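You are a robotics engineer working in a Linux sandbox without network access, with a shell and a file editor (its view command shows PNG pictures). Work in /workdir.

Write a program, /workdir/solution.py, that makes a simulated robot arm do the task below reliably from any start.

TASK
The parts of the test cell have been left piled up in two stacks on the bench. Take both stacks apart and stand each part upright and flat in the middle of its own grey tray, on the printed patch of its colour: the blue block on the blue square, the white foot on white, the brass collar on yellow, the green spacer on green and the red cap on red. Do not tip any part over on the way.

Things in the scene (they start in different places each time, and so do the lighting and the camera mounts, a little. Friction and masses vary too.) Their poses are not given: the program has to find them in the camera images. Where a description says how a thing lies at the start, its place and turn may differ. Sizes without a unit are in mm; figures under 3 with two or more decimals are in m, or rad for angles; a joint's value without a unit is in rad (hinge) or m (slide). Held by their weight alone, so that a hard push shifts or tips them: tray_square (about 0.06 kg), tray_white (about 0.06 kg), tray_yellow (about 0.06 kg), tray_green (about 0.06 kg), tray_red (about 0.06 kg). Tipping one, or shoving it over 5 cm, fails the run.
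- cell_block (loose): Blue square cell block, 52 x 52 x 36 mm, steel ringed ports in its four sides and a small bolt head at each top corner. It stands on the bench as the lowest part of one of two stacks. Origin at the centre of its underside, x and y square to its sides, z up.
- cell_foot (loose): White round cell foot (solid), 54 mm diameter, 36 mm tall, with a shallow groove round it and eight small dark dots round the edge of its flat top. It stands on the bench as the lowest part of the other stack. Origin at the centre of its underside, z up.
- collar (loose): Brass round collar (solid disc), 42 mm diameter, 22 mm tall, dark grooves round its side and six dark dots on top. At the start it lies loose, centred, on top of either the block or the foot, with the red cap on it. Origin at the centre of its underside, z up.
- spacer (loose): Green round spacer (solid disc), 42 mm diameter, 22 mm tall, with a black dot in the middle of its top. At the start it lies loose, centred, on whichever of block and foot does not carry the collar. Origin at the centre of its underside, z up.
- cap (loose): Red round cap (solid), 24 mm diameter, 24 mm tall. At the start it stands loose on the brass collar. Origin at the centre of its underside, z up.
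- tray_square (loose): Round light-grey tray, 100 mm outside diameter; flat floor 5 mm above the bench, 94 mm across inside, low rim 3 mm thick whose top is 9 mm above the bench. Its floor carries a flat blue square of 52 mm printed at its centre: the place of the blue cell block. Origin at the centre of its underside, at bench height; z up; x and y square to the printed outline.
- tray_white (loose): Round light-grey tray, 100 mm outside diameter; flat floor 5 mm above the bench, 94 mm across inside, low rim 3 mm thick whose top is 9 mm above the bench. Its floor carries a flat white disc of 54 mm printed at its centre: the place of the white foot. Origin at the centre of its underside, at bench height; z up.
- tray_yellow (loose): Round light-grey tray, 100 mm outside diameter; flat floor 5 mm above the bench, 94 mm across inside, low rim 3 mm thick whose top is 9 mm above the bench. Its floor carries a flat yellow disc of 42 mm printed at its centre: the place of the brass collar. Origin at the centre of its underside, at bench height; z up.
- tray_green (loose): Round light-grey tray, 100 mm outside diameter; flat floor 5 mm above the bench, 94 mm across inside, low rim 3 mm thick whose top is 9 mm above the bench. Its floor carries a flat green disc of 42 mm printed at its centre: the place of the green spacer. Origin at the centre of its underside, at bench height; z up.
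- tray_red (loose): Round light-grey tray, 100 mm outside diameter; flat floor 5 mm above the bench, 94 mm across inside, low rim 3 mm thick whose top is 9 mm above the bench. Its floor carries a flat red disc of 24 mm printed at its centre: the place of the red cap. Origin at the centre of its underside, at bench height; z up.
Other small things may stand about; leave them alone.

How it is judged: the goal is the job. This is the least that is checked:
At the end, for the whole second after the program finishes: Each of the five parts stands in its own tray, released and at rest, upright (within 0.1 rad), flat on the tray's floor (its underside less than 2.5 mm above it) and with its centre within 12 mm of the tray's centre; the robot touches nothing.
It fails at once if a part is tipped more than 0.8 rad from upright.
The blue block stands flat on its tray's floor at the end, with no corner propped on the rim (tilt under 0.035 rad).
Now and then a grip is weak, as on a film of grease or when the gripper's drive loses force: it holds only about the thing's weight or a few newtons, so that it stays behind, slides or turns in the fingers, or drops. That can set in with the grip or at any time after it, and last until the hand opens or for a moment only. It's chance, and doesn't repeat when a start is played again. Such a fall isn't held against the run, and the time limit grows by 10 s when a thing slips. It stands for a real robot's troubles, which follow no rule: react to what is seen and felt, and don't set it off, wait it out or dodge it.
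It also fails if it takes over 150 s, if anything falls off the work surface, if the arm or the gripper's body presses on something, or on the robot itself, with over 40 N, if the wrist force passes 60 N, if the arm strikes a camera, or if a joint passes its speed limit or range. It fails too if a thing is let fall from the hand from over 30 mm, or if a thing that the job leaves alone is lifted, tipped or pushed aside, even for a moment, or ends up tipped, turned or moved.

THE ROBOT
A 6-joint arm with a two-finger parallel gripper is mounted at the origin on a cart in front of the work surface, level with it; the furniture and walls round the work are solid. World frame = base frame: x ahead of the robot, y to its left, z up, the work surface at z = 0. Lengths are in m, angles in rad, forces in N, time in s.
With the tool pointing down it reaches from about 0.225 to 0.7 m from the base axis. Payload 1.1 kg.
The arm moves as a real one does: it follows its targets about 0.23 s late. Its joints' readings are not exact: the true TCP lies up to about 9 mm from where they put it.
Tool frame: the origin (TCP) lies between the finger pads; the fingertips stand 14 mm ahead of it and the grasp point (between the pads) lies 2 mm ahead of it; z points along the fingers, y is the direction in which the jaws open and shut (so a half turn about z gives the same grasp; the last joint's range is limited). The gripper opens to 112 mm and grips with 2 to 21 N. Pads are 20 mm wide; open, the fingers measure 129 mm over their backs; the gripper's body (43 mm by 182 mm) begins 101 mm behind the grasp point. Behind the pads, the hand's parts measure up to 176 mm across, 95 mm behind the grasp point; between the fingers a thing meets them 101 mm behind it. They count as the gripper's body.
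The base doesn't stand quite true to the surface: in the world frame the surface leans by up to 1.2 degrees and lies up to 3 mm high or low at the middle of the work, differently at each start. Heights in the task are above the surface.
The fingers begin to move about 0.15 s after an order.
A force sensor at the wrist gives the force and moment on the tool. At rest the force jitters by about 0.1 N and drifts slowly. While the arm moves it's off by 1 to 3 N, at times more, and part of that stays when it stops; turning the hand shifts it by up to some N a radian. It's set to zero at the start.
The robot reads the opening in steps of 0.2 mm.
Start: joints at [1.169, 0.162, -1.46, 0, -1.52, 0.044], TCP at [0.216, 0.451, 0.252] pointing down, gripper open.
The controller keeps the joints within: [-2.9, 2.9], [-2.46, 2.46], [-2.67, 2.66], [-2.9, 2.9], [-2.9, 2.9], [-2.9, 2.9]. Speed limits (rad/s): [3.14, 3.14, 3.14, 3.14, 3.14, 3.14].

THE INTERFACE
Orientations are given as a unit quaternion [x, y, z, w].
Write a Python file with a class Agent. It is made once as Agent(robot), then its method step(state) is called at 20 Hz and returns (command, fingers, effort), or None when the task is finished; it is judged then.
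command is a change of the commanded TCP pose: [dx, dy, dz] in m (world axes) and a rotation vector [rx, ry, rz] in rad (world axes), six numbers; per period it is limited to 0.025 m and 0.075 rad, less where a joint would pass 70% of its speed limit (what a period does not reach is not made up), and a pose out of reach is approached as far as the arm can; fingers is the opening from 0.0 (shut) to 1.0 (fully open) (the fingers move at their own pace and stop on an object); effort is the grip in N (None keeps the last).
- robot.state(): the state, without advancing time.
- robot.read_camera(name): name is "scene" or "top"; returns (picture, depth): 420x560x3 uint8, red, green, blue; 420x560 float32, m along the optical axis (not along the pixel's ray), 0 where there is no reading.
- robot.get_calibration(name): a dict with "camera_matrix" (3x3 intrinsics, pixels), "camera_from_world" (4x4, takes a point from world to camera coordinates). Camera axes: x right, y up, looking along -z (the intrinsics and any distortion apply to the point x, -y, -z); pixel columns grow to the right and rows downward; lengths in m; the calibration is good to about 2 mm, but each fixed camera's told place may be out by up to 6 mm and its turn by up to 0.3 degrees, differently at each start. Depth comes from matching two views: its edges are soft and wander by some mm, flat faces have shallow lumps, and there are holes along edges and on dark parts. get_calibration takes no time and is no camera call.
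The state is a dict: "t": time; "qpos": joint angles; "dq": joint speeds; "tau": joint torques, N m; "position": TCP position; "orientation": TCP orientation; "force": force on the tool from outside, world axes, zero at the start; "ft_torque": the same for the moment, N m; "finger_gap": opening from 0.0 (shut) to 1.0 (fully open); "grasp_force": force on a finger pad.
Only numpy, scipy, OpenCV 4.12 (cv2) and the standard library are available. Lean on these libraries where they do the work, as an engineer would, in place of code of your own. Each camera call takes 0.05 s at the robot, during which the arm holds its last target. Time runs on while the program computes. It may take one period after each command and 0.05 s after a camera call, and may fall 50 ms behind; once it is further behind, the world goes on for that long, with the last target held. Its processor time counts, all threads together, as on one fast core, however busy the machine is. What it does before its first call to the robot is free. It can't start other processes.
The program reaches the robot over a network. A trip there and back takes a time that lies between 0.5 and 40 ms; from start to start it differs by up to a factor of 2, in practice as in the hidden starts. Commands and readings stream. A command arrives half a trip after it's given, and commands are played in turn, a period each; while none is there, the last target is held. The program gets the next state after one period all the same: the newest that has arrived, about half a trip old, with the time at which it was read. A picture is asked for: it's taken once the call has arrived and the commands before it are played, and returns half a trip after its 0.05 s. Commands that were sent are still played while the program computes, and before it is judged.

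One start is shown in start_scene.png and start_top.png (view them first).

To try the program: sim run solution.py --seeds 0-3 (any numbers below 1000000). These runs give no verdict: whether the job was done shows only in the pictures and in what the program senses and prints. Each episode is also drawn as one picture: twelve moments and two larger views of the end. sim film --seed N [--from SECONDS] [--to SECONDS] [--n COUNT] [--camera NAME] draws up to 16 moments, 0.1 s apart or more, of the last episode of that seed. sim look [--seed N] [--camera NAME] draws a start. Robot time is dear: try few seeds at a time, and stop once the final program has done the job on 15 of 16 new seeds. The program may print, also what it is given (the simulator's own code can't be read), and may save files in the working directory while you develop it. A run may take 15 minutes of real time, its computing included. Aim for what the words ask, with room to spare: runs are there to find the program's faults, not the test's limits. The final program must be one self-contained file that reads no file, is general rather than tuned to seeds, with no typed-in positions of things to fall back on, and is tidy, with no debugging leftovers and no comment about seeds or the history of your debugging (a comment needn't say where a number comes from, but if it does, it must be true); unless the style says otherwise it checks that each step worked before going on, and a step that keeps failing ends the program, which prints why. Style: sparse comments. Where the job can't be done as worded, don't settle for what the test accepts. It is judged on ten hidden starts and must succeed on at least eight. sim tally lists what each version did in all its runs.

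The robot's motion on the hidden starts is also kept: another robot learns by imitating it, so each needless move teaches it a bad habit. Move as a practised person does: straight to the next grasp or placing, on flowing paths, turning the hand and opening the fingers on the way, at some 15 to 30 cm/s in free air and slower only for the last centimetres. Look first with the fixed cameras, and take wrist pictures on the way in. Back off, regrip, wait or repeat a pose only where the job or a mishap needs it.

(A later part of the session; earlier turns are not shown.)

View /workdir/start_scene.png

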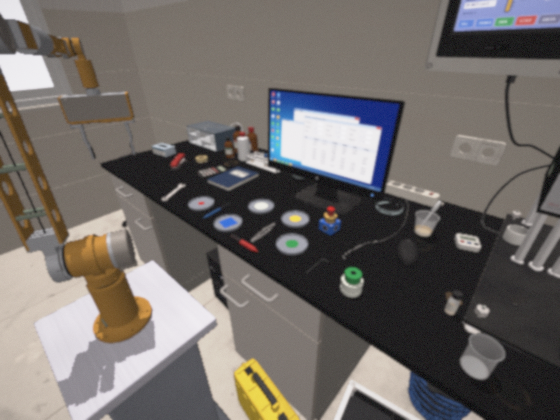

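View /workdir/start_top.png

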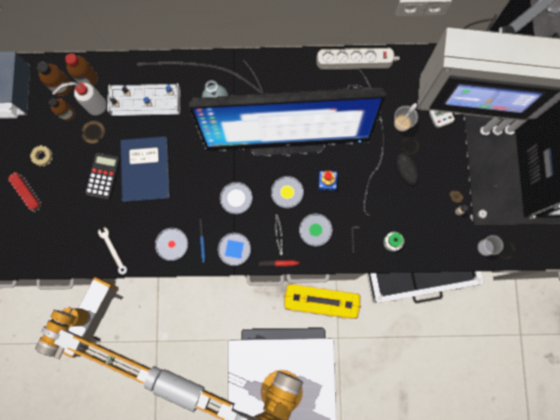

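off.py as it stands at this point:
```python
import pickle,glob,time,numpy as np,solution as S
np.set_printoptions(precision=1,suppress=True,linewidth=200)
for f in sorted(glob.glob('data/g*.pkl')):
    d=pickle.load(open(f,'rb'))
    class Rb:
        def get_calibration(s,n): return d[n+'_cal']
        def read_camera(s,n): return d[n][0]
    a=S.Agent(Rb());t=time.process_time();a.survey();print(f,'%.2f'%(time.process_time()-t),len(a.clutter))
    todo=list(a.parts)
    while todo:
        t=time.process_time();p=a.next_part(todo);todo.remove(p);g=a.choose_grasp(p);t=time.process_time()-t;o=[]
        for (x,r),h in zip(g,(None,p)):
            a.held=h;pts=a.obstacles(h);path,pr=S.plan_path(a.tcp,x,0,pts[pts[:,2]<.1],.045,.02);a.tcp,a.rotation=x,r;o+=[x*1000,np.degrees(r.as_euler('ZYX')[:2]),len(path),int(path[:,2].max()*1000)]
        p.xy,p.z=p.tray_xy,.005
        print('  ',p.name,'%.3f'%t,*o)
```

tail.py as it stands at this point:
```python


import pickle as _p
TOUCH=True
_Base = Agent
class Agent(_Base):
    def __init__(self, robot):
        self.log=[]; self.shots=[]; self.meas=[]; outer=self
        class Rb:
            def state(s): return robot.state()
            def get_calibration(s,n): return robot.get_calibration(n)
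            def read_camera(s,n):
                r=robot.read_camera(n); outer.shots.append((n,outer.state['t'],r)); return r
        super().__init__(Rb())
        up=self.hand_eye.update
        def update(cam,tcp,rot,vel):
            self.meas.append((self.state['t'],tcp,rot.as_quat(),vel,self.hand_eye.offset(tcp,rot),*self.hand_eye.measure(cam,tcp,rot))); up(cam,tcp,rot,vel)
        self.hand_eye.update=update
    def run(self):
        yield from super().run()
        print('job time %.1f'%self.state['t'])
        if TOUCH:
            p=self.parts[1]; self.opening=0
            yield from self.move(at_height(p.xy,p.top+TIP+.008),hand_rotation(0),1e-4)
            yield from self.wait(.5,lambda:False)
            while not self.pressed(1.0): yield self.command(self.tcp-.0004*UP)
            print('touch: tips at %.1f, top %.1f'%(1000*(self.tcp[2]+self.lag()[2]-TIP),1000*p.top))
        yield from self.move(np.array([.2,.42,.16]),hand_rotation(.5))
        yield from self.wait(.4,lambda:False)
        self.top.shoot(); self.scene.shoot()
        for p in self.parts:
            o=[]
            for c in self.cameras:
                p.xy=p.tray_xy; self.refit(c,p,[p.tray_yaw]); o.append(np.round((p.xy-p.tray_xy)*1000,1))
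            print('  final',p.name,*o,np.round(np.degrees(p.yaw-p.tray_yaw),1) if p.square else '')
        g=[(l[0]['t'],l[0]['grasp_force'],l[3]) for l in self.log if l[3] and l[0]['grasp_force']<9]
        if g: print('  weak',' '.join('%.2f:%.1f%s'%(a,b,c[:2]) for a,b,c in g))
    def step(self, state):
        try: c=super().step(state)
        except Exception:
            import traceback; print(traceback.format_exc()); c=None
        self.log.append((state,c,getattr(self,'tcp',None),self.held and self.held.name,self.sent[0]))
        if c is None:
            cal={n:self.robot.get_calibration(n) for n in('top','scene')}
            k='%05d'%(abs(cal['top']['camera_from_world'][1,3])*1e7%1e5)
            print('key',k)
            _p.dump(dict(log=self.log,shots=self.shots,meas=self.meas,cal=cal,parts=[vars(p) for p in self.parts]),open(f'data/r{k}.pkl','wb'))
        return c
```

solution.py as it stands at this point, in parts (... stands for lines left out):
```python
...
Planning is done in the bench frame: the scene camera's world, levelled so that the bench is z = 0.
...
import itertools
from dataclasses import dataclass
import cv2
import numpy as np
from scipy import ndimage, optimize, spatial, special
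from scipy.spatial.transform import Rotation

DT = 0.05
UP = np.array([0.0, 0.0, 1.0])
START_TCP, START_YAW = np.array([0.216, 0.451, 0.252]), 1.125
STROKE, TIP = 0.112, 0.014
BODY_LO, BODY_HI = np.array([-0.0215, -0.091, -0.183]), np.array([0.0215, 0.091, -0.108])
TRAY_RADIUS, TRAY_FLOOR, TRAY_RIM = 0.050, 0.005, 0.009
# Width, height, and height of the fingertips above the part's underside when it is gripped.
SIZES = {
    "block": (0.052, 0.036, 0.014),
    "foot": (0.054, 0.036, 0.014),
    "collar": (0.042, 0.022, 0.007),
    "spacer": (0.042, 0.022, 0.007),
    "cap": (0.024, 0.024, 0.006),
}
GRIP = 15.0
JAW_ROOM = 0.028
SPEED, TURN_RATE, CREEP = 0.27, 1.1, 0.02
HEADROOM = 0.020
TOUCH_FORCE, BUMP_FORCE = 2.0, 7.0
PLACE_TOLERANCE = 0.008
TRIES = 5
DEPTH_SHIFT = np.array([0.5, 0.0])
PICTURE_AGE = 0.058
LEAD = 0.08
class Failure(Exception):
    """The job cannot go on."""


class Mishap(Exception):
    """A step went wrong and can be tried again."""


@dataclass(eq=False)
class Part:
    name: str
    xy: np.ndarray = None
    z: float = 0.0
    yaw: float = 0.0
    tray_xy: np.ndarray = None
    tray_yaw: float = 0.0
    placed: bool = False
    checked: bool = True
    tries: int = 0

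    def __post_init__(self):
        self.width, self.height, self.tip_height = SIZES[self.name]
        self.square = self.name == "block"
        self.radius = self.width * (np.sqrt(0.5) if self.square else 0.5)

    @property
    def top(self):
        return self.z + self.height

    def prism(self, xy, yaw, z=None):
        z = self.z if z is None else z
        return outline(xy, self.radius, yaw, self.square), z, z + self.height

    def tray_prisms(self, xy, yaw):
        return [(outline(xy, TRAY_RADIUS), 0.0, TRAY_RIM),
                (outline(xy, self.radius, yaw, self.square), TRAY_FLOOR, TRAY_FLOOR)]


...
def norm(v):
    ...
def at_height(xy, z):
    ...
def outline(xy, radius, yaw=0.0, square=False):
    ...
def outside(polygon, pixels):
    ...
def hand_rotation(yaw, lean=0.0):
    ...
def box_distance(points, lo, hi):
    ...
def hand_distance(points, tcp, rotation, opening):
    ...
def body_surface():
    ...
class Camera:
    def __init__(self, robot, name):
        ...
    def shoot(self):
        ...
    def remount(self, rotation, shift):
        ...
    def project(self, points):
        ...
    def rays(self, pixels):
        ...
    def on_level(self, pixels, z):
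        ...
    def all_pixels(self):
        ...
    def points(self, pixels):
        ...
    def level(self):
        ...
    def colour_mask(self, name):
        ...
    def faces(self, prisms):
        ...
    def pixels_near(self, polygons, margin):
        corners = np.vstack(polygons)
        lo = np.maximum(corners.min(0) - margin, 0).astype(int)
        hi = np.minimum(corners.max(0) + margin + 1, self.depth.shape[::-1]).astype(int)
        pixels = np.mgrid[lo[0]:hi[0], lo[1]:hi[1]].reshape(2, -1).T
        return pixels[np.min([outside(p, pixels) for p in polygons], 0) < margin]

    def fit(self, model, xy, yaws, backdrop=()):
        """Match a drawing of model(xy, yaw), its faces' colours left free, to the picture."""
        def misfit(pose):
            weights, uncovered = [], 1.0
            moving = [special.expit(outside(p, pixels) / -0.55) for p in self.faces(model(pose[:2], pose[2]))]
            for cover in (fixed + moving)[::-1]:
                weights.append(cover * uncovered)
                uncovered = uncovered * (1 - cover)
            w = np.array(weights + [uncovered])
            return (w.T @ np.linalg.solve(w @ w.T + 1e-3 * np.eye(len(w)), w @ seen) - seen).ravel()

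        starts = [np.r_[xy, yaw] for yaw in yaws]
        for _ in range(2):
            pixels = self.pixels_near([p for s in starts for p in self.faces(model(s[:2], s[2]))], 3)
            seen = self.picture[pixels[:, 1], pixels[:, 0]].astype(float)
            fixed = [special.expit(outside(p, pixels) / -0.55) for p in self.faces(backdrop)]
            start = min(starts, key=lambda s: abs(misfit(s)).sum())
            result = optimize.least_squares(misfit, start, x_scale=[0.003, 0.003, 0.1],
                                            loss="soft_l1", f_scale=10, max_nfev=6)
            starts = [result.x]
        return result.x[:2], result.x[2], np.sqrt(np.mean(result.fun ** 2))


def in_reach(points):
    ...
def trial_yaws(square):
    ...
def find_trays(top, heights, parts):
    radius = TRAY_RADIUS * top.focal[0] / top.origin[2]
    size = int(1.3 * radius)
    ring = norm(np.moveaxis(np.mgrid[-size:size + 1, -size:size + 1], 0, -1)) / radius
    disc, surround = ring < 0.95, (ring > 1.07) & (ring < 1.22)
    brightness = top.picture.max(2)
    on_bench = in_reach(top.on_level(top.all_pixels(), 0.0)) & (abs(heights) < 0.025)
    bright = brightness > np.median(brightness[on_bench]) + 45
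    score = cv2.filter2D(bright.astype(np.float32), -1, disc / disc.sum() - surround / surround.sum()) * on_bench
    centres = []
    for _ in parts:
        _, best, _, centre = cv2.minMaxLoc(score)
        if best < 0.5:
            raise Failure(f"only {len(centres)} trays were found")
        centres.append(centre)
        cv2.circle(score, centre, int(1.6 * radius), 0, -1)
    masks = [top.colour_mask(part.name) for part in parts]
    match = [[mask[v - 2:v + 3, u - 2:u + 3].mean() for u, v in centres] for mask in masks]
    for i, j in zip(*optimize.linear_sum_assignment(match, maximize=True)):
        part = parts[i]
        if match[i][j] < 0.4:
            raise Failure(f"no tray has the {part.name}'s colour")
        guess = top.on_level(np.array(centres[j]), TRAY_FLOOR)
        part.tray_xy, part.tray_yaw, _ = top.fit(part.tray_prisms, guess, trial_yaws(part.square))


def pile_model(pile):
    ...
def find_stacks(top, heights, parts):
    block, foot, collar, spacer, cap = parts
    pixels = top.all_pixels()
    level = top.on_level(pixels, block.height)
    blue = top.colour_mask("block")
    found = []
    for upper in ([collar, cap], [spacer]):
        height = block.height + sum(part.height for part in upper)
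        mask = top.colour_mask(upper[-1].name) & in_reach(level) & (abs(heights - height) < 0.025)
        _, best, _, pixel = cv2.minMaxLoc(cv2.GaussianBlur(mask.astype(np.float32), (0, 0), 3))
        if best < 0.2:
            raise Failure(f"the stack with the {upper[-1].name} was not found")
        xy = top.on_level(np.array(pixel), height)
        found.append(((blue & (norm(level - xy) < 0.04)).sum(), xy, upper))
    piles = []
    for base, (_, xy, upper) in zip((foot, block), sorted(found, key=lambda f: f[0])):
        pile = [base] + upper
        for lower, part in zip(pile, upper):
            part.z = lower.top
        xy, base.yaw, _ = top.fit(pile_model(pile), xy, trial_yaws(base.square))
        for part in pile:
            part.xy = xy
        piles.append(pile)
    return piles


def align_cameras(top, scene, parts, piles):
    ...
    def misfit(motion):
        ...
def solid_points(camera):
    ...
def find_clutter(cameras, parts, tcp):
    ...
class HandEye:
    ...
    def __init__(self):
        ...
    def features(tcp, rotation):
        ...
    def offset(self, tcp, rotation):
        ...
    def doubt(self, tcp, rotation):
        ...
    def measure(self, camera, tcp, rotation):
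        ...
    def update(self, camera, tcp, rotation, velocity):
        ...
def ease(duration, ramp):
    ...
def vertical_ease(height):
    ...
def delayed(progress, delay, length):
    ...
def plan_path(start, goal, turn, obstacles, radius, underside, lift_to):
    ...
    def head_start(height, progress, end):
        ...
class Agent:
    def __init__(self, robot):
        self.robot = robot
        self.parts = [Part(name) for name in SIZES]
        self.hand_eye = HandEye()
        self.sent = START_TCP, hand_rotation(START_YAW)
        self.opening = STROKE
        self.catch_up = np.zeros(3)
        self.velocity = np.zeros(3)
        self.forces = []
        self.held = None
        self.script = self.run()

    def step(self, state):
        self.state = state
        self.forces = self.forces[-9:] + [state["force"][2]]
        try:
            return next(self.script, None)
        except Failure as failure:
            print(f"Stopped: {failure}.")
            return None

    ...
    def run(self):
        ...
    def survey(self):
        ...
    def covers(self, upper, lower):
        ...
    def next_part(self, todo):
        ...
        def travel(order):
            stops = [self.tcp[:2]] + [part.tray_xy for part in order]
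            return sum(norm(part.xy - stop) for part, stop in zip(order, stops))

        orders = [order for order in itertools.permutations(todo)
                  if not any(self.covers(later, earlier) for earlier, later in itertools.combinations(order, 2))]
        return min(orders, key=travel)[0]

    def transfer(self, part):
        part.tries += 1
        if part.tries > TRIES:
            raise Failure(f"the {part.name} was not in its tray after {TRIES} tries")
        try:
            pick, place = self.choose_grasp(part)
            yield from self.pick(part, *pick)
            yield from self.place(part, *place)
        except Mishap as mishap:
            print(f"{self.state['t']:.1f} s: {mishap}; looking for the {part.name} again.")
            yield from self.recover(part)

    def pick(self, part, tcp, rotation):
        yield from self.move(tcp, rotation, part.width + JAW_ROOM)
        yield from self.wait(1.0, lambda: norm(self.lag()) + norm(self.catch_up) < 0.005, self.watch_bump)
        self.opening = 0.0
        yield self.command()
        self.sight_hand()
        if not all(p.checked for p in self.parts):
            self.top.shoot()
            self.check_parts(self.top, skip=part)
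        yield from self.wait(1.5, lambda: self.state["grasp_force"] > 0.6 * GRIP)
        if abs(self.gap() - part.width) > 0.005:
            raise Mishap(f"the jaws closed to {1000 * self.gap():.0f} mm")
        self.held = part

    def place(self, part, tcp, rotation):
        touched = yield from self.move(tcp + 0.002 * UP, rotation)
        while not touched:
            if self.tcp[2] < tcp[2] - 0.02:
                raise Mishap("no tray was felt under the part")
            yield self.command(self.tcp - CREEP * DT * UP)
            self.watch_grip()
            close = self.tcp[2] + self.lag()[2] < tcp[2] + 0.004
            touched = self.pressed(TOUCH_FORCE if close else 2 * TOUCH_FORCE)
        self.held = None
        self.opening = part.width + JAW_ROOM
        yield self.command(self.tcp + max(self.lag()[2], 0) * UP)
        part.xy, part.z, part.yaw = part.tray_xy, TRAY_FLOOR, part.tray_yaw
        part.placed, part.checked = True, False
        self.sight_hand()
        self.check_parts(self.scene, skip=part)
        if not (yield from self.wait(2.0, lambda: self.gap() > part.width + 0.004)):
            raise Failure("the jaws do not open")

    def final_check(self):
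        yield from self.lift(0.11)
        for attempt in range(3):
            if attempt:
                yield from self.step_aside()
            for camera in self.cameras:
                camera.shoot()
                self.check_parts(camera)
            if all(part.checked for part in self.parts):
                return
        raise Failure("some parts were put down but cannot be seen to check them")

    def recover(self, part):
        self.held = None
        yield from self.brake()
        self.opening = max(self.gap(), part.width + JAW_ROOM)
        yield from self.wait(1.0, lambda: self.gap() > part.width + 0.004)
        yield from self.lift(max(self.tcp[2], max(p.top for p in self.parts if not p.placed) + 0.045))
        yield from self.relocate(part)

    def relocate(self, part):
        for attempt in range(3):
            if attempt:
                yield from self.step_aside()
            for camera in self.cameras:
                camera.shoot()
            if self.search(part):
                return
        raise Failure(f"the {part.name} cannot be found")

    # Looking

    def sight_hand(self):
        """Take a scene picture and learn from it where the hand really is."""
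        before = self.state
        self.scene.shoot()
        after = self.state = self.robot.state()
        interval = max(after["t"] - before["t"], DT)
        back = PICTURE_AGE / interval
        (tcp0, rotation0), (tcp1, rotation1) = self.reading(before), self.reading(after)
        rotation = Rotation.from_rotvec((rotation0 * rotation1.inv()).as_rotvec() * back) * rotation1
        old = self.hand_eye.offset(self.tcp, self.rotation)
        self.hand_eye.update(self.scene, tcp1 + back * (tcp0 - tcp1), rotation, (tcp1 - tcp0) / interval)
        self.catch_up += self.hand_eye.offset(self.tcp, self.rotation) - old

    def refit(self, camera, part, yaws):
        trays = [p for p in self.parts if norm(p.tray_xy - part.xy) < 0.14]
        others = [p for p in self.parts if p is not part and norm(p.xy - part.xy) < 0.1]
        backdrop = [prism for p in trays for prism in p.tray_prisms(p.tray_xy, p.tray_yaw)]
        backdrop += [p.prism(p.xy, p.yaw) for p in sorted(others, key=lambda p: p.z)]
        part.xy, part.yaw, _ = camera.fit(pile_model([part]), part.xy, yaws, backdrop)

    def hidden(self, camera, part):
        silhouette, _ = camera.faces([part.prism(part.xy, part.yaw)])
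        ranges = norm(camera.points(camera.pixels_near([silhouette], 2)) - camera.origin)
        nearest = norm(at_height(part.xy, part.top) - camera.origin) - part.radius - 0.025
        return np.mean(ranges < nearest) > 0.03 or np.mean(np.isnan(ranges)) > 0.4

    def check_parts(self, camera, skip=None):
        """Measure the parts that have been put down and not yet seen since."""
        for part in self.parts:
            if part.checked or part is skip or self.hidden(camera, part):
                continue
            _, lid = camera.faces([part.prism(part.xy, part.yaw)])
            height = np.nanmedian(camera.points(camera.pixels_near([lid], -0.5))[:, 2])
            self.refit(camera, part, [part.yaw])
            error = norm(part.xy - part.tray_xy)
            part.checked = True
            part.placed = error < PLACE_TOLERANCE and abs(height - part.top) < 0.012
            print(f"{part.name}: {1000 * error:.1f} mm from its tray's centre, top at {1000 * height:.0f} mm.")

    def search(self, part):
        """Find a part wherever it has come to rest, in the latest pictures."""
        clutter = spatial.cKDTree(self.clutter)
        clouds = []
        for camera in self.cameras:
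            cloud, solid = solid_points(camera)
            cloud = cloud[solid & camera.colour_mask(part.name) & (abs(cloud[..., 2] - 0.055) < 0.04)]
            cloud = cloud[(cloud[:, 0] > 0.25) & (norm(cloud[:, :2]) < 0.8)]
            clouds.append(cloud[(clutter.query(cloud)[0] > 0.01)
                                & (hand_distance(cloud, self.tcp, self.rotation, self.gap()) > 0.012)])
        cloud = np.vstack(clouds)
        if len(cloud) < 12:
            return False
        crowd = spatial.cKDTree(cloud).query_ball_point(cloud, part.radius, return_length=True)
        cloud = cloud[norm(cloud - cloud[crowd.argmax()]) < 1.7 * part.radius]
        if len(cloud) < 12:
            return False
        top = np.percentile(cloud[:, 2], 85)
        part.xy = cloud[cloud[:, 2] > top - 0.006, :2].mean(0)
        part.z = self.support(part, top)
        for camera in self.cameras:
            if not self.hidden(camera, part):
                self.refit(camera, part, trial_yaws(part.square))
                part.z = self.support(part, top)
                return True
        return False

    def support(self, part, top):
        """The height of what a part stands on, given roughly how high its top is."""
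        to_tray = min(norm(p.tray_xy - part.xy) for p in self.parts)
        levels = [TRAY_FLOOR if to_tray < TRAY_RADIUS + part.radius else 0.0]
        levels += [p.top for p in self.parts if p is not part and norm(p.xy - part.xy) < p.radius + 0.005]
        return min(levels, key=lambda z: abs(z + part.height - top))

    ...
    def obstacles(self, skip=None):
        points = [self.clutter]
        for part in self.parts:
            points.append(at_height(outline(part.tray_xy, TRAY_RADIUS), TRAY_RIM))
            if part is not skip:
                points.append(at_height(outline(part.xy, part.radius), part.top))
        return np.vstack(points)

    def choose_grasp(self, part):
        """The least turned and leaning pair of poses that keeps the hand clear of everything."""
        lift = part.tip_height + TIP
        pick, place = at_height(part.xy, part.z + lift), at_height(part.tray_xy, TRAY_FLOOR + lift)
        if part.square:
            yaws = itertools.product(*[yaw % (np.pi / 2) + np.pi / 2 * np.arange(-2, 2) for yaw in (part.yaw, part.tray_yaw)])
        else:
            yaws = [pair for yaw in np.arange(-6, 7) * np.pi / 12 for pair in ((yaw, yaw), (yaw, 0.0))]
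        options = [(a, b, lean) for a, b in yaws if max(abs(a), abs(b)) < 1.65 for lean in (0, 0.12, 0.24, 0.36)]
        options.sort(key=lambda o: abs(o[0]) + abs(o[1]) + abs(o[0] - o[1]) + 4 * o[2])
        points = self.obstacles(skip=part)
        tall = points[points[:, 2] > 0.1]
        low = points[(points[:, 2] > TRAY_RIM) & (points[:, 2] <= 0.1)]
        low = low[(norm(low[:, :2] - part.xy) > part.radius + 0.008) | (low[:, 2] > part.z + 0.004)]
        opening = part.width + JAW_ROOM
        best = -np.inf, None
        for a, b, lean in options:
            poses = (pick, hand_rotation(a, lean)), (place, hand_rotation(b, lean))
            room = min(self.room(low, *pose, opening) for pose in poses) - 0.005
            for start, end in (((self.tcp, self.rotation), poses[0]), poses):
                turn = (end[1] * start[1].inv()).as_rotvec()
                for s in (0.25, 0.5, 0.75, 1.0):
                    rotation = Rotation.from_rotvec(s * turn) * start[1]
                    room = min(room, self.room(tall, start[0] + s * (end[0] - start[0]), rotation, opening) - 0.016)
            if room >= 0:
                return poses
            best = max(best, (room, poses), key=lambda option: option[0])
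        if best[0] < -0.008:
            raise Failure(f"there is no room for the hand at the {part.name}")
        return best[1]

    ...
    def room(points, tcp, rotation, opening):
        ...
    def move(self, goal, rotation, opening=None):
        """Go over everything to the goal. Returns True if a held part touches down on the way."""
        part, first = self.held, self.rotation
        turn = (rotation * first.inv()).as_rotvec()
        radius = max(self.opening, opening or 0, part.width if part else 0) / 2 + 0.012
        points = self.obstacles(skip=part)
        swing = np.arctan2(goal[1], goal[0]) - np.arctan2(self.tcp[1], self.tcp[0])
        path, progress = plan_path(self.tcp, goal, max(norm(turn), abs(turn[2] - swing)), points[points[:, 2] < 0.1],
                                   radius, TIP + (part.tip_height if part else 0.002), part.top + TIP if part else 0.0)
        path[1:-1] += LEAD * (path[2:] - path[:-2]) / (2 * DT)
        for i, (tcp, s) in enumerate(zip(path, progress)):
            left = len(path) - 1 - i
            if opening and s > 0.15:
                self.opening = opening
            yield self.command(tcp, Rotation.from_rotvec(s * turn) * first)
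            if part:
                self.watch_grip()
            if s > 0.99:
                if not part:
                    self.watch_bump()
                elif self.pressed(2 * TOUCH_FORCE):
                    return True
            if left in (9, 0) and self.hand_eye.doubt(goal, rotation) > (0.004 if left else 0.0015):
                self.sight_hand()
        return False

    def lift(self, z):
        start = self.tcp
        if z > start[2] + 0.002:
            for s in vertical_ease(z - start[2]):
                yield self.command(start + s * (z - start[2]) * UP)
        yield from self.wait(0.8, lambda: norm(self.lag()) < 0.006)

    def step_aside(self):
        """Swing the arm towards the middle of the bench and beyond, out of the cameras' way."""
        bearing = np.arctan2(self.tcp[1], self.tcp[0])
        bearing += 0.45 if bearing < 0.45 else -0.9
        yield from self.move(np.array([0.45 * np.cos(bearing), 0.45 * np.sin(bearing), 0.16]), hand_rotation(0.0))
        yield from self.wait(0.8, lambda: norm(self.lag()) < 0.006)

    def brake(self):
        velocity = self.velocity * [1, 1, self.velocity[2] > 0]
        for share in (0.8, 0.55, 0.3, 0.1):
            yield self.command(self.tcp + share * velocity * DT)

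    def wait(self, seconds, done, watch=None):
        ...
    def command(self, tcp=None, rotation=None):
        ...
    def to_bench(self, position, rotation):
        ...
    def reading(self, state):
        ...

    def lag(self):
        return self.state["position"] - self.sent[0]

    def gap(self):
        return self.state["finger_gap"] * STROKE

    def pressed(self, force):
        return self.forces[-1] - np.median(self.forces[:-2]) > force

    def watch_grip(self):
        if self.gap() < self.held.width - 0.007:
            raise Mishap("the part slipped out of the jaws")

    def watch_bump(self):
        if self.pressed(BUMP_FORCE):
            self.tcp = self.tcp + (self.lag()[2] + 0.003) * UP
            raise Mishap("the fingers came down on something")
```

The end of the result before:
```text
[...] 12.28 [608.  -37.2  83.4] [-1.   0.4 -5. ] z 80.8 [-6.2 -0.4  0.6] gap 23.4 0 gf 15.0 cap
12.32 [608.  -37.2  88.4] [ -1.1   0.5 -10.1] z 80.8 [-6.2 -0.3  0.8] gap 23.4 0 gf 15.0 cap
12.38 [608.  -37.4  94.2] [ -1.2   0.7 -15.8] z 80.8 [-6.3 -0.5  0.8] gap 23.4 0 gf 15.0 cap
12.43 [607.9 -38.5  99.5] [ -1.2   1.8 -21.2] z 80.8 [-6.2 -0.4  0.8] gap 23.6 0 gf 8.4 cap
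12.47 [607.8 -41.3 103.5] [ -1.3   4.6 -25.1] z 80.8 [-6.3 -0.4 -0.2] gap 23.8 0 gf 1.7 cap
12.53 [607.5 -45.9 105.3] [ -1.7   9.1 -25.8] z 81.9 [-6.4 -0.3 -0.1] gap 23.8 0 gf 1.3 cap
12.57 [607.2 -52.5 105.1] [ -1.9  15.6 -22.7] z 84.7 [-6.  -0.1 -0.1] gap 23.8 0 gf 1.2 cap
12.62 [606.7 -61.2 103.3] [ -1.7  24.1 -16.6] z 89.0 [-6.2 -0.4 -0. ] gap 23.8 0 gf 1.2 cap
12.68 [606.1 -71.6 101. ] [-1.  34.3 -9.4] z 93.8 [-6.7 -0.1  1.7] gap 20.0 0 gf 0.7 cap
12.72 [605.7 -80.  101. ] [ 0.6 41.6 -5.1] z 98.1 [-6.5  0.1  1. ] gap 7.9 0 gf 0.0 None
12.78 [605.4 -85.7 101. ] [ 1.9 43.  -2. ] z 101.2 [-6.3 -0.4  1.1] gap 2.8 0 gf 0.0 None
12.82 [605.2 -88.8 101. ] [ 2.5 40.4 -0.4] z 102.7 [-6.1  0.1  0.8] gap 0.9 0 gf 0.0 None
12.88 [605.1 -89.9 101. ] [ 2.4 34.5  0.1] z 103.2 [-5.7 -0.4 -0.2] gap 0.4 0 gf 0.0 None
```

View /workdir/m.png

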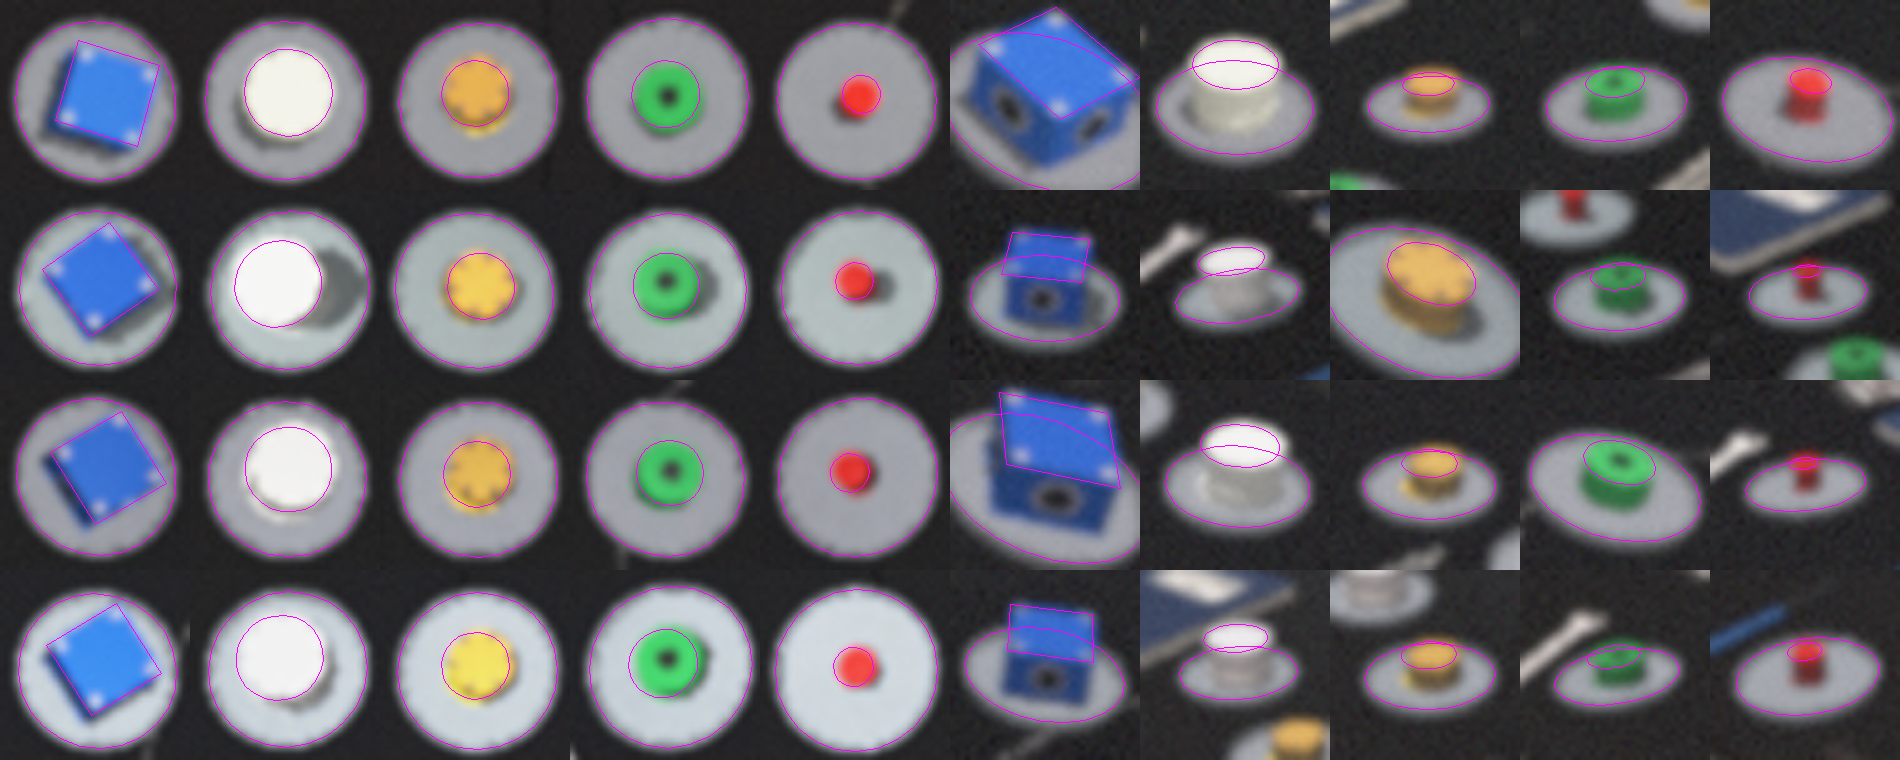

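```bash
cd /workdir; python3 - <<'E'
s=open('solution.py').read()
def rep(a,b):
    global s
    assert s.count(a)==1,a
    s=s.replace(a,b)
def between(a,b,new):
    global s
    i=s.index(a);j=s.index(b,i);s=s[:i]+new+s[j:]
rep("-0.091, -0.183]","-0.091, -0.180]")
rep("0.091, -0.108]","0.091, -0.106]")
s=s.replace("(0.042, 0.022, 0.007)","(0.042, 0.022, 0.008)").replace("0.036, 0.014)","0.036, 0.015)")
rep("""    checked: bool = True
""","""    checked: bool = True
    lost: bool = False
    bad_looks: int = 0
""")
rep("""@dataclass""",'''class WeakGrip(Exception):
    """The grip gave way as the part was being lifted."""


@dataclass''')
rep("def fit(self, model, xy, yaws, backdrop=()):","def fit(self, model, xy, yaws, backdrop=(), tone=None):")
rep(""".astype(float)
            fixed""",""".astype(float)
            seen = tone(seen) if tone else seen
            fixed""")
rep("""            result = optimize.least_squares(misfit, start, x_scale=[0.003, 0.003, 0.1],
                                            loss="soft_l1", f_scale=10, max_nfev=6)
            starts = [result.x]
        return result.x[:2], result.x[2], np.sqrt(np.mean(result.fun ** 2))
""","""            starts = [optimize.least_squares(misfit, start, x_scale=[0.003, 0.003, 0.1],
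                                             loss="soft_l1", f_scale=10, max_nfev=6).x]
        return starts[0][:2], starts[0][2]

    def hides(self, prism):
        \"\"\"Whether something stands between the camera and the prism.\"\"\"
        shape, _, top = prism
        ranges = norm(self.points(self.pixels_near(self.faces([prism]), 2)) - self.origin)
        nearest = norm(at_height(shape, top) - self.origin).min() - 0.025
        return np.mean(ranges < nearest) > 0.03 or np.mean(np.isnan(ranges)) > 0.4
""")
rep("part.tray_xy, part.tray_yaw, _ = top","part.tray_xy, part.tray_yaw = top")
rep("xy, base.yaw, _ = top","xy, base.yaw = top")
rep("""    def prism(self, xy, yaw, z=None):
        z = self.z if z is None else z
        return outline(xy, self.radius, yaw, self.square), z, z + self.height
""","""    def prism(self, xy, yaw):
        return outline(xy, self.radius, yaw, self.square), self.z, self.top

    def without_shadows(self, colours):
        \"\"\"Keep only the hue of a coloured part, and only the highlights of the white one.\"\"\"
        if self.name == "foot":
            return np.maximum(colours, 0.75 * colours.max())
        return colours - colours.mean(1, keepdims=True)
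""")
between("    def transfer(self, part):","    def final_check","""    def transfer(self, part):
        while not part.placed:
            part.tries += 1
            if part.tries > TRIES:
                raise Failure(f"the {part.name} was not in its tray after {TRIES} tries")
            if part.lost:
                yield from self.relocate(part)
            pick, place = self.choose_grasp(part)
            try:
                yield from self.pick(part, *pick)
                try:
                    yield from self.place(part, *place)
                except WeakGrip:
                    print(f"{self.state['t']:.1f} s: weak grip on the {part.name}.")
                    yield from self.set_back(part, pick[0])
            except Mishap as mishap:
                print(f"{self.state['t']:.1f} s: {mishap}; looking for the {part.name} again.")
                yield from self.back_off(part)

    def pick(self, part, tcp, rotation):
        if norm(tcp - self.tcp) > 0.012:
            yield from self.move(tcp, rotation, part.width + JAW_ROOM)
        elif norm(tcp - self.tcp) > 0.001:
            yield from self.slide(tcp)
        yield from self.wait(1.0, lambda: norm(self.lag()) + norm(self.catch_up) < 0.005, self.watch_bump)
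        self.opening = 0.0
        yield self.command()
        self.sight_hand()
        if not all(p.checked for p in self.parts):
            self.top.shoot()
            self.check_parts(self.top)
        yield from self.wait(1.0, lambda: self.state["grasp_force"] > FIRM_GRIP or self.gap() < part.width - 0.007)
        if abs(self.gap() - part.width) > 0.005:
            raise Mishap(f"the jaws closed to {1000 * self.gap():.0f} mm")
        self.held = part

    def place(self, part, tcp, rotation):
        if not (yield from self.move(tcp + 0.002 * UP, rotation)):
            yield from self.touch_down(tcp[2])
        yield from self.release(part)
        part.xy, part.z, part.yaw = part.tray_xy, TRAY_FLOOR, part.tray_yaw
        self.sight_hand()
        self.check_parts(self.scene)
        part.placed, part.checked, part.bad_looks = True, False, 0
        yield from self.await_open(part)

    def touch_down(self, expected):
        while self.tcp[2] > expected - 0.02:
            yield self.command(self.tcp - CREEP * DT * UP)
            self.watch_grip()
            close = self.tcp[2] + self.lag()[2] < expected + 0.004
            if self.pressed(TOUCH_FORCE, 1 if close else 3):
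                return
        raise Mishap("nothing was felt under the part")

    def release(self, part):
        self.held = None
        self.opening = part.width + JAW_ROOM
        yield self.command(self.tcp + max(self.lag()[2], 0) * UP)

    def await_open(self, part):
        if not (yield from self.wait(2.0, lambda: self.gap() > part.width + 0.004)):
            raise Failure("the jaws do not open")

    def set_back(self, part, tcp):
        \"\"\"Stand a weakly held part where it came from and let go, ready to grip it afresh.\"\"\"
        if self.tcp[2] > tcp[2] + 0.002:
            yield from self.wait(0.5, lambda: self.lag()[2] > -0.003, self.watch_grip)
            yield from self.slide(tcp, self.watch_grip)
            yield from self.wait(0.6, lambda: self.lag()[2] < 0.002 or self.pressed(TOUCH_FORCE, 2), self.watch_grip)
        yield from self.release(part)
        yield from self.await_open(part)

    def back_off(self, part):
        self.held, part.lost = None, True
        self.opening = max(self.gap(), part.width + JAW_ROOM)
        z = max(self.tcp[2], self.tcp[2] + self.lag()[2] + 0.003)
        velocity = self.velocity
        for share in (0.8, 0.55, 0.3, 0.1):
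            yield self.command(at_height(self.tcp[:2] + share * velocity[:2] * DT, z))
        yield from self.await_open(part)

""")
between("    def recover(self, part):","    # Looking","""    def relocate(self, part):
        yield from self.lift(max(self.tcp[2], part.top + 0.045))
        for attempt in range(3):
            if attempt:
                yield from self.step_aside()
            for camera in self.cameras:
                camera.shoot()
            if self.search(part):
                part.lost = False
                self.recheck_near(part)
                return
        raise Failure(f"the {part.name} cannot be found standing upright")

""")
between("    def refit(self, camera","    def search(self","""    def refit(self, camera, part, yaws):
        trays = [p for p in self.parts if norm(p.tray_xy - part.xy) < 0.14]
        others = [p for p in self.parts if p is not part and norm(p.xy - part.xy) < 0.1]
        backdrop = [prism for p in trays for prism in p.tray_prisms(p.tray_xy, p.tray_yaw)]
        backdrop += [p.prism(p.xy, p.yaw) for p in sorted(others, key=lambda p: p.z)]
        return camera.fit(pile_model([part]), part.xy, yaws, backdrop, part.without_shadows)

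    def clear_view(self, prism):
        return next((camera for camera in self.cameras if not camera.hides(prism)), None)

    def check_parts(self, camera):
        \"\"\"Measure the parts not seen since they were put down. Two bad looks send one back to be redone.\"\"\"
        for part in self.parts:
            prism = part.prism(part.xy, part.yaw)
            if part.checked or camera.hides(prism):
                continue
            height = np.nanpercentile(camera.points(camera.pixels_near(camera.faces([prism])[1:], 0))[:, 2], 75)
            error = norm(self.refit(camera, part, [part.yaw])[0] - part.tray_xy)
            if error < PLACE_TOLERANCE and -0.014 < height - part.top < 0.012:
                part.checked = True
                print(f"The {part.name} stands {1000 * error:.1f} mm from its tray's centre.")
                continue
            part.bad_looks += 1
            if part.bad_looks >= 2:
                part.placed, part.checked, part.lost = False, True, True
                print(f"The {part.name} is not in its place.")

    def recheck_near(self, fallen):
        \"\"\"Measure again the trays and parts that a fallen part may have knocked.\"\"\"
        if fallen.z > TRAY_RIM and any(self.covers(fallen, p) and not p.placed for p in self.parts):
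            return
        for part in self.parts:
            tray = part.tray_prisms(part.tray_xy, part.tray_yaw)[0]
            if norm(part.tray_xy - fallen.xy) < TRAY_RADIUS + fallen.radius + 0.02:
                contents = [p.prism(p.xy, p.yaw) for p in self.parts if norm(p.xy - part.tray_xy) < 0.1]
                if camera := self.clear_view(tray[:2] + (0.06,)):
                    part.tray_xy, part.tray_yaw = camera.fit(
                        lambda xy, yaw: part.tray_prisms(xy, yaw) + contents, part.tray_xy, [part.tray_yaw])
                if part.placed:
                    part.checked, part.bad_looks = False, 0
            if part is not fallen and not part.placed and norm(part.xy - fallen.xy) < part.radius + fallen.radius + 0.03:
                part.lost = True

""")
rep("(abs(cloud[..., 2] - 0.055) < 0.04)]","(cloud[..., 2] > 0.6 * part.height)]")
rep("cloud[(cloud[:, 0] > 0.25) & (norm(cloud[:, :2]) < 0.8)]","cloud[(cloud[:, 0] > 0.25) & (norm(cloud[:, :2]) < 0.8) & (cloud[:, 2] < 0.095)]")
between("        for camera in self.cameras:\n            if not self.hidden","    def support","""        camera = self.clear_view(part.prism(part.xy, part.yaw))
        if camera is None:
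            return False
        part.xy, part.yaw = self.refit(camera, part, trial_yaws(part.square))
        part.z = self.support(part, top)
        return top < part.top + 0.013

""")
rep("outline(part.tray_xy, TRAY_RADIUS), TRAY_RIM))","outline(part.tray_xy, TRAY_RADIUS), TRAY_FLOOR))")
between("        if part.square:\n            yaws","        points = self.obstacles(skip=part)\n        tall","""        # At these yaws the scene camera sees both a side and an end of the gripper's body.
        liked = [np.arctan2(*(p - self.scene.origin)[1::-1]) - np.pi / 4 for p in (pick, place)]
        if part.square:
            quarters = np.pi / 2 * np.arange(-2, 2)
            yaws = itertools.product(*[yaw % (np.pi / 2) + quarters for yaw in (part.yaw, part.tray_yaw)])
        else:
            steps = np.arange(-6, 7) * np.pi / 12
            yaws = itertools.product(liked[0] + steps, liked[1] + steps[4:-4])
        options = [(a, b, lean) for a, b in yaws if max(abs(a), abs(b)) < 1.65 for lean in (0, 0.12, 0.24, 0.36)]
        options.sort(key=lambda o: abs(o[0] - liked[0]) + abs(o[1] - liked[1]) + 0.8 * abs(o[0] - o[1]) + 4 * o[2])
""")
between("        tall = points","        opening = part.width","""        tall, low = points[points[:, 2] > 0.1], points[points[:, 2] <= 0.1]
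""")
rep("""            if part:
                self.watch_grip()
            if s > 0.99:
                if not part:
                    self.watch_bump()
                elif self.pressed(2 * TOUCH_FORCE):
                    return True
""","""            if part:
                self.watch_grip()
                if self.state["grasp_force"] < FIRM_GRIP and norm(tcp[:2] - part.xy) < 0.008 and s < 0.5:
                    raise WeakGrip
                if s > 0.99 and self.pressed(2 * TOUCH_FORCE, 2):
                    return True
            elif s > 0.99:
                self.watch_bump()
""")
between("    def lift(self, z):","    def step_aside","""    def slide(self, goal, watch=None):
        start = self.tcp
        for s in vertical_ease(norm(goal - start)):
            yield self.command(start + s * (goal - start))
            if watch:
                watch()

    def lift(self, z):
        if z > self.tcp[2] + 0.002:
            yield from self.slide(at_height(self.tcp[:2], z))
        yield from self.wait(0.8, lambda: norm(self.lag()) < 0.006)

""")
between("    def brake(self):","    def wait(","")
rep("""    def pressed(self, force):
        return self.forces[-1] - np.median(self.forces[:-2]) > force
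""","""    def pressed(self, force, periods):
        return min(self.forces[-periods:]) - np.median(self.forces[:-3]) > force
""")
rep("""        if self.pressed(BUMP_FORCE):
            self.tcp = self.tcp + (self.lag()[2] + 0.003) * UP
""","""        if self.pressed(BUMP_FORCE, 1):
""")
rep("self.forces = []","self.forces = [0.0] * 12")
rep("self.forces[-9:] +","self.forces[1:] +")
rep("GRIP = 15.0","GRIP, FIRM_GRIP = 15.0, 9.0")
rep("TRIES = 5","TRIES = 6")
open('solution.py','w').write(s)
t=open('tail.py').read()
t=t.replace("p.xy=p.tray_xy; self.refit(c,p,[p.tray_yaw]); o.append(np.round((p.xy-p.tray_xy)*1000,1))","xy,yaw=self.refit(c,p,[p.tray_yaw]); o.append(np.round((xy-p.tray_xy)*1000,1))").replace("p.yaw-p.tray_yaw","yaw-p.tray_yaw").replace("pressed(1.0)","pressed(1.0,1)")
open('tail.py','w').write(t)
E
cat > chk.py <<'E'
import pickle,sys,numpy as np,cv2,solution as S
np.set_printoptions(precision=1,suppress=True,linewidth=200)
for k in sys.argv[1:]:
    d=pickle.load(open(f'data/r{k}.pkl','rb'));it={n:iter([s[2] for s in d['shots'] if s[0]==n]) for n in('top','scene')}
    class Rb:
        def get_calibration(s,n): return d['cal'][n]
        def read_camera(s,n): return next(it[n])
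    a=S.Agent(Rb());a.survey();print(k)
    for p in a.parts: p.xy,p.yaw,p.z=p.tray_xy,p.tray_yaw,.005
    for p in a.parts:
      t0=max(l[0]['t'] for l in d['log'] if l[3]==p.name)+.5
      for c in a.cameras:
        o=[]
        for n,t,r in d['shots']:
            if n==c.name and t>t0:
                c.picture,c.depth=r;pr=p.prism(p.xy,p.yaw)
                if c.hides(pr): continue
                h=np.nanpercentile(c.points(c.pixels_near(c.faces([pr])[1:], 0))[:, 2], 75)
                o.append(np.r_[a.refit(c,p,[p.yaw])[0]-p.xy,h-p.top]*1000)
        print('  ',p.name,c.name,*o[-6:])
E
python3 chk.py 06275 69364 12898 56484; sed -i 's/.045,.02)/.045,.02,0)/' off.py; python3 off.py | awk '/data/ || /block/ || !/ -?0\. *\].* -?0\. *\]/'
```

```text
06275
   block top [-2.7  0.7  1.4]
   block scene [-1.3 -1.1  0.4] [-2.8 -1.   0.5]
   foot top [-0.5 -1.1  0.1] [-0.3 -0.9  0.7] [-0.3 -0.9  4.2]
   foot scene [-1.3 -1.4  0.3] [-1.3 -1.4  0. ] [-1.4 -1.4  0.1] [-1.4 -1.3  0.4] [-1.4 -1.4 -0. ]
   collar top [ 3.  -1.3 -3.1] [ 3.  -1.3 -3.4] [ 3.  -1.3 -1. ] [ 3.  -1.3 -4. ]
   collar scene [ 5.1  0.8 -1.6] [ 5.1  0.8 -2.3] [ 5.   0.7 -1.4] [ 5.1  0.8 -1.2] [ 5.1  0.8 -0.9] [ 5.1  0.8 -0.5]
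   spacer top [-2.3 -1.7  6.7] [-2.3 -2.1  2.2] [-2.3 -1.7  0.3] [-2.3 -2.  -1.7] [-2.2 -1.7  3.7] [-2.3 -1.7  2.1]
   spacer scene [-1.1 -0.5 -0.7] [-1.5 -0.9  0.3] [-1.3 -0.7 -0.6] [-1.2 -0.5 -1.4] [-1.2 -0.5 -0.7] [-1.2 -0.6 -0.6]
   cap top [-1.8  1.1 -5.7] [-1.8  1.1 -5.9] [-1.8  1.1 -6.6] [-1.8  1.1 -8. ] [-1.8  1.1 -7.7]
   cap scene [-1.6 -0.2  1.7] [-1.6 -0.2  0. ] [-1.7 -0.2 -0. ] [-1.7 -0.2 -0.3] [-1.6 -0.2 -0.3] [-1.6 -0.2  0.1]
69364
   block top [-0.9  2.2  1.9] [ 0.3 -0.2 -0.1] [ 0.3 -0.3  0.1]
   block scene [ 2.   2.1 -0.7] [ 1.2 -0.3 -0.5] [ 1.3 -0.3  0.2] [ 1.2 -0.3  0.3] [ 1.2 -0.3  0.8]
   foot top [2.1 2.2 3.9]
   foot scene [ 5.2  5.4 -0.3] [ 1.9 -0.5  0.1] [ 2.3 -0.5 -0.8]
   collar top [ 0.4  0.5 -0.7] [ 0.4  0.5 -2.1] [0.4 0.5 2.5] [ 0.4  0.5 -1.8]
   collar scene [0.7 1.1 0.7] [0.7 1.  1.1] [0.7 1.  1. ] [0.6 1.  0.6] [0.7 1.  1.7] [0.7 1.  0.5]
   spacer top [ 1.5  0.  -2.9] [1.5 0.  1.5] [ 1.4  0.  -0.4] [ 1.4  0.  -1.1] [1.4 0.  0.4] [ 1.5  0.  -5.9]
   spacer scene [ 4.  2. -0.] [4.1 2.2 1.7] [4.1 2.2 1.1] [4.1 2.2 0.5] [ 4.   2.1 -0.5] [ 4.1  2.1 -0.5]
   cap top [ 0.2 -0.6 -1.1] [ 0.2 -0.6 -0.2] [ 0.2 -0.6  1.6] [ 0.2 -0.6  0. ] [ 0.2 -0.6  1.6]
   cap scene [ 3.   2.1 -7.8] [ 2.9  2.  -8. ] [ 3.1  2.1 -8.7] [ 3.   2.1 -4.9] [ 3.   2.1 -3.5] [  3.    2.2 -20.3]
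12898
   block top [ 1.2  0.2 -2.6] [ 1.2  0.2 -0.7] [ 1.2  0.2 -2.1] [ 1.2  0.2 -3.5] [ 1.2  0.2 -0.3]
   block scene [ 1.6 -0.2 -0.1] [ 1.7 -0.1 -0.3] [ 1.6 -0.2  0.1] [ 1.6 -0.2  0.6] [ 1.7 -0.1 -0. ] [ 1.6 -0.1  0.4]
   foot top [ 3.1 -3.1 -1.1] [ 3.1 -3.1 -0.9] [ 3.1 -3.   1.4]
   foot scene [ 3.4 -1.9  0.6] [ 3.4 -2.1 -1.2] [ 3.1 -2.3 -0.8] [ 2.7 -2.7 -1.2] [ 2.8 -2.7 -0.6]
   collar top [ 2.2 -2.7 -7.1] [ 2.2 -2.7 -2.8] [ 2.3 -2.7 -1.5] [ 2.3 -2.7 -1.1]
   collar scene [ 5.  -1.5  3. ] [ 5.1 -1.5  0.3] [ 5.1 -1.5  0.9] [ 5.1 -1.4  0.3] [ 5.3 -1.3  2.5] [ 5.2 -1.3  0.8]
   spacer top [-0.1  0.2 -0.8] [-0.1  0.2 -5. ] [-0.1  0.2 -3.4] [-0.1  0.2 -1.7] [-0.1  0.2 -2.6] [-0.2  0.2  0.6]
   spacer scene [ 0.  -0.3 -1.9] [ 0.  -0.3 -0.9] [ 0.  -0.3 -1.5] [ 0.1 -0.3 -1.9] [ 0.1 -0.3 -2.2] [ 0.1 -0.3 -1.4]
   cap top [ 1.2 -1.3 -2.5]
   cap scene [ 2.4  1.  -5.3] [ 3.3  2.2 -1.9] [ 3.3  2.2 -9.8]
56484
   block top [-0.4 -0.5  0.8] [-0.4 -0.5 -1.9] [-0.3 -0.5 -1.7]
   block scene [-0.1 -1.1 -0.4] [-0.1 -1.1 -1.2] [-0.1 -1.2 -0.9] [-0.1 -1.2 -0.5]
   foot top [ 1.8 -1.7  1.6]
   foot scene [12.1  0.1  1.1] [ 1.5 -0.9 -0.5] [ 1.4 -1.   2. ]
   collar top [ 0.5 -3.6  2. ] [ 0.5 -3.6  1.8] [ 0.5 -3.6  0.1] [ 0.6 -3.6  0.4]
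   collar scene [ 2.7 -1.5 -0.4] [ 2.7 -1.5  0.3] [ 2.8 -1.4 -0.2] [ 2.7 -1.4 -0.3] [ 2.7 -1.4 -0.8] [ 2.7 -1.5 -0.6]
   spacer top [ 1.4 -3.7  2.2] [ 1.4 -3.7  2.1] [ 1.5 -3.7 -1.6] [ 1.5 -3.7 -0.4] [ 1.5 -3.7 -0.8] [ 1.5 -3.7 -0.1]
   spacer scene [4.5 2.3 0.1] [ 4.5  2.5 -1.2] [ 4.6  2.7 -1. ] [4.6 2.7 0.7] [4.5 2.4 0.5] [4.6 2.5 1.1]
   cap top [-0.4 -3.  -1. ] [-0.4 -3.   0.4] [-0.4 -3.  -2. ] [-0.3 -2.9 -5.8] [-0.3 -3.  -3.2]
   cap scene [ 0.6 -1.4 -1.9] [ 0.6 -1.5 -1.3] [ 0.6 -1.3 -1.5] [ 0.6 -1.4 -0.9] [ 0.7 -1.4 -1.7] [ 0.7 -1.5 -2.6]
data/g03654.pkl 0.50 7434
   block 0.002 [ 468.5 -162.7   29. ] [-47.3   0. ] 33 75 [ 602.5 -136.4   34. ] [-25.   0.] 23 49
data/g06275.pkl 0.49 7138
   block 0.002 [608.  -37.3  29. ] [-49.2   0. ] 29 80 [ 484.9 -427.    34. ] [-18.5   0. ] 42 80
data/g06584.pkl 0.49 7336
   block 0.003 [608.   95.6  29. ] [-59.3   0. ] 29 75 [ 471.6 -338.1   34. ] [-50.2   0. ] 46 97
data/g12898.pkl 0.48 7156
   block 0.002 [448.9 150.7  29. ] [-49.9   0. ] 41 75 [ 537.9 -444.8   34. ] [-60.8   0. ] 57 49
data/g13672.pkl 0.48 7543
   block 0.002 [461.6 174.1  29. ] [-3.9  0. ] 42 75 [ 604. -236.   34.] [-44.4   0. ] 45 49
data/g19906.pkl 0.47 7272
   block 0.002 [580.1 198.4  29. ] [49.2  0. ] 30 75 [480. 119.  34.] [13.2  0. ] 22 49
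data/g22169.pkl 0.48 7085
   block 0.002 [ 436.6 -404.3   29. ] [8.9 0. ] 60 75 [ 504.  -109.7   34. ] [-9.3  0. ] 35 52
data/g22583.pkl 0.47 7208
   block 0.002 [ 413.6 -137.9   29. ] [14.1  0. ] 33 80 [440.3 344.1  34. ] [5.3 0. ] 48 55
data/g50307.pkl 0.48 7132
   block 0.003 [639.9 216.5  29. ] [27.6  0. ] 52 75 [ 436.  -125.3   34. ] [14.1  0. ] 42 75
data/g54591.pkl 0.52 7288
   block 0.002 [512.5 126.2  29. ] [27.8  0. ] 32 75 [ 592.7 -310.7   34. ] [9.9 0. ] 45 68
data/g56484.pkl 0.85 7346
   block 0.002 [ 543.6 -167.6   29. ] [9.5 0. ] 42 75 [ 635.8 -245.7   34. ] [29.9  0. ] 21 49
data/g65134.pkl 0.83 6896
   block 0.002 [ 459.6 -132.6   29. ] [-14.1   0. ] 56 75 [ 457.7 -437.    34. ] [16.3  0. ] 35 75
data/g69364.pkl 0.49 7097
   block 0.002 [ 640.5 -206.    29. ] [-15.2   0. ] 40 75 [ 539.1 -100.3   34. ] [33.5  0. ] 23 49
data/g73747.pkl 0.52 7352
   block 0.004 [453.  318.3  29. ] [17.5 -6.9] 42 75 [660.3 264.6  34. ] [10.9 -6.9] 28 49
data/g87912.pkl 0.49 7384
   block 0.002 [ 628.3 -197.2   29. ] [-45.4   0. ] 37 75 [565.9 149.4  34. ] [-36.   0.] 39 68
data/g99986.pkl 0.47 7345
   block 0.018 [658.7 128.3  29. ] [-25.4 -20.6] 46 80 [ 650.5 -206.4   34. ] [  4.1 -20.6] 37 49
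```

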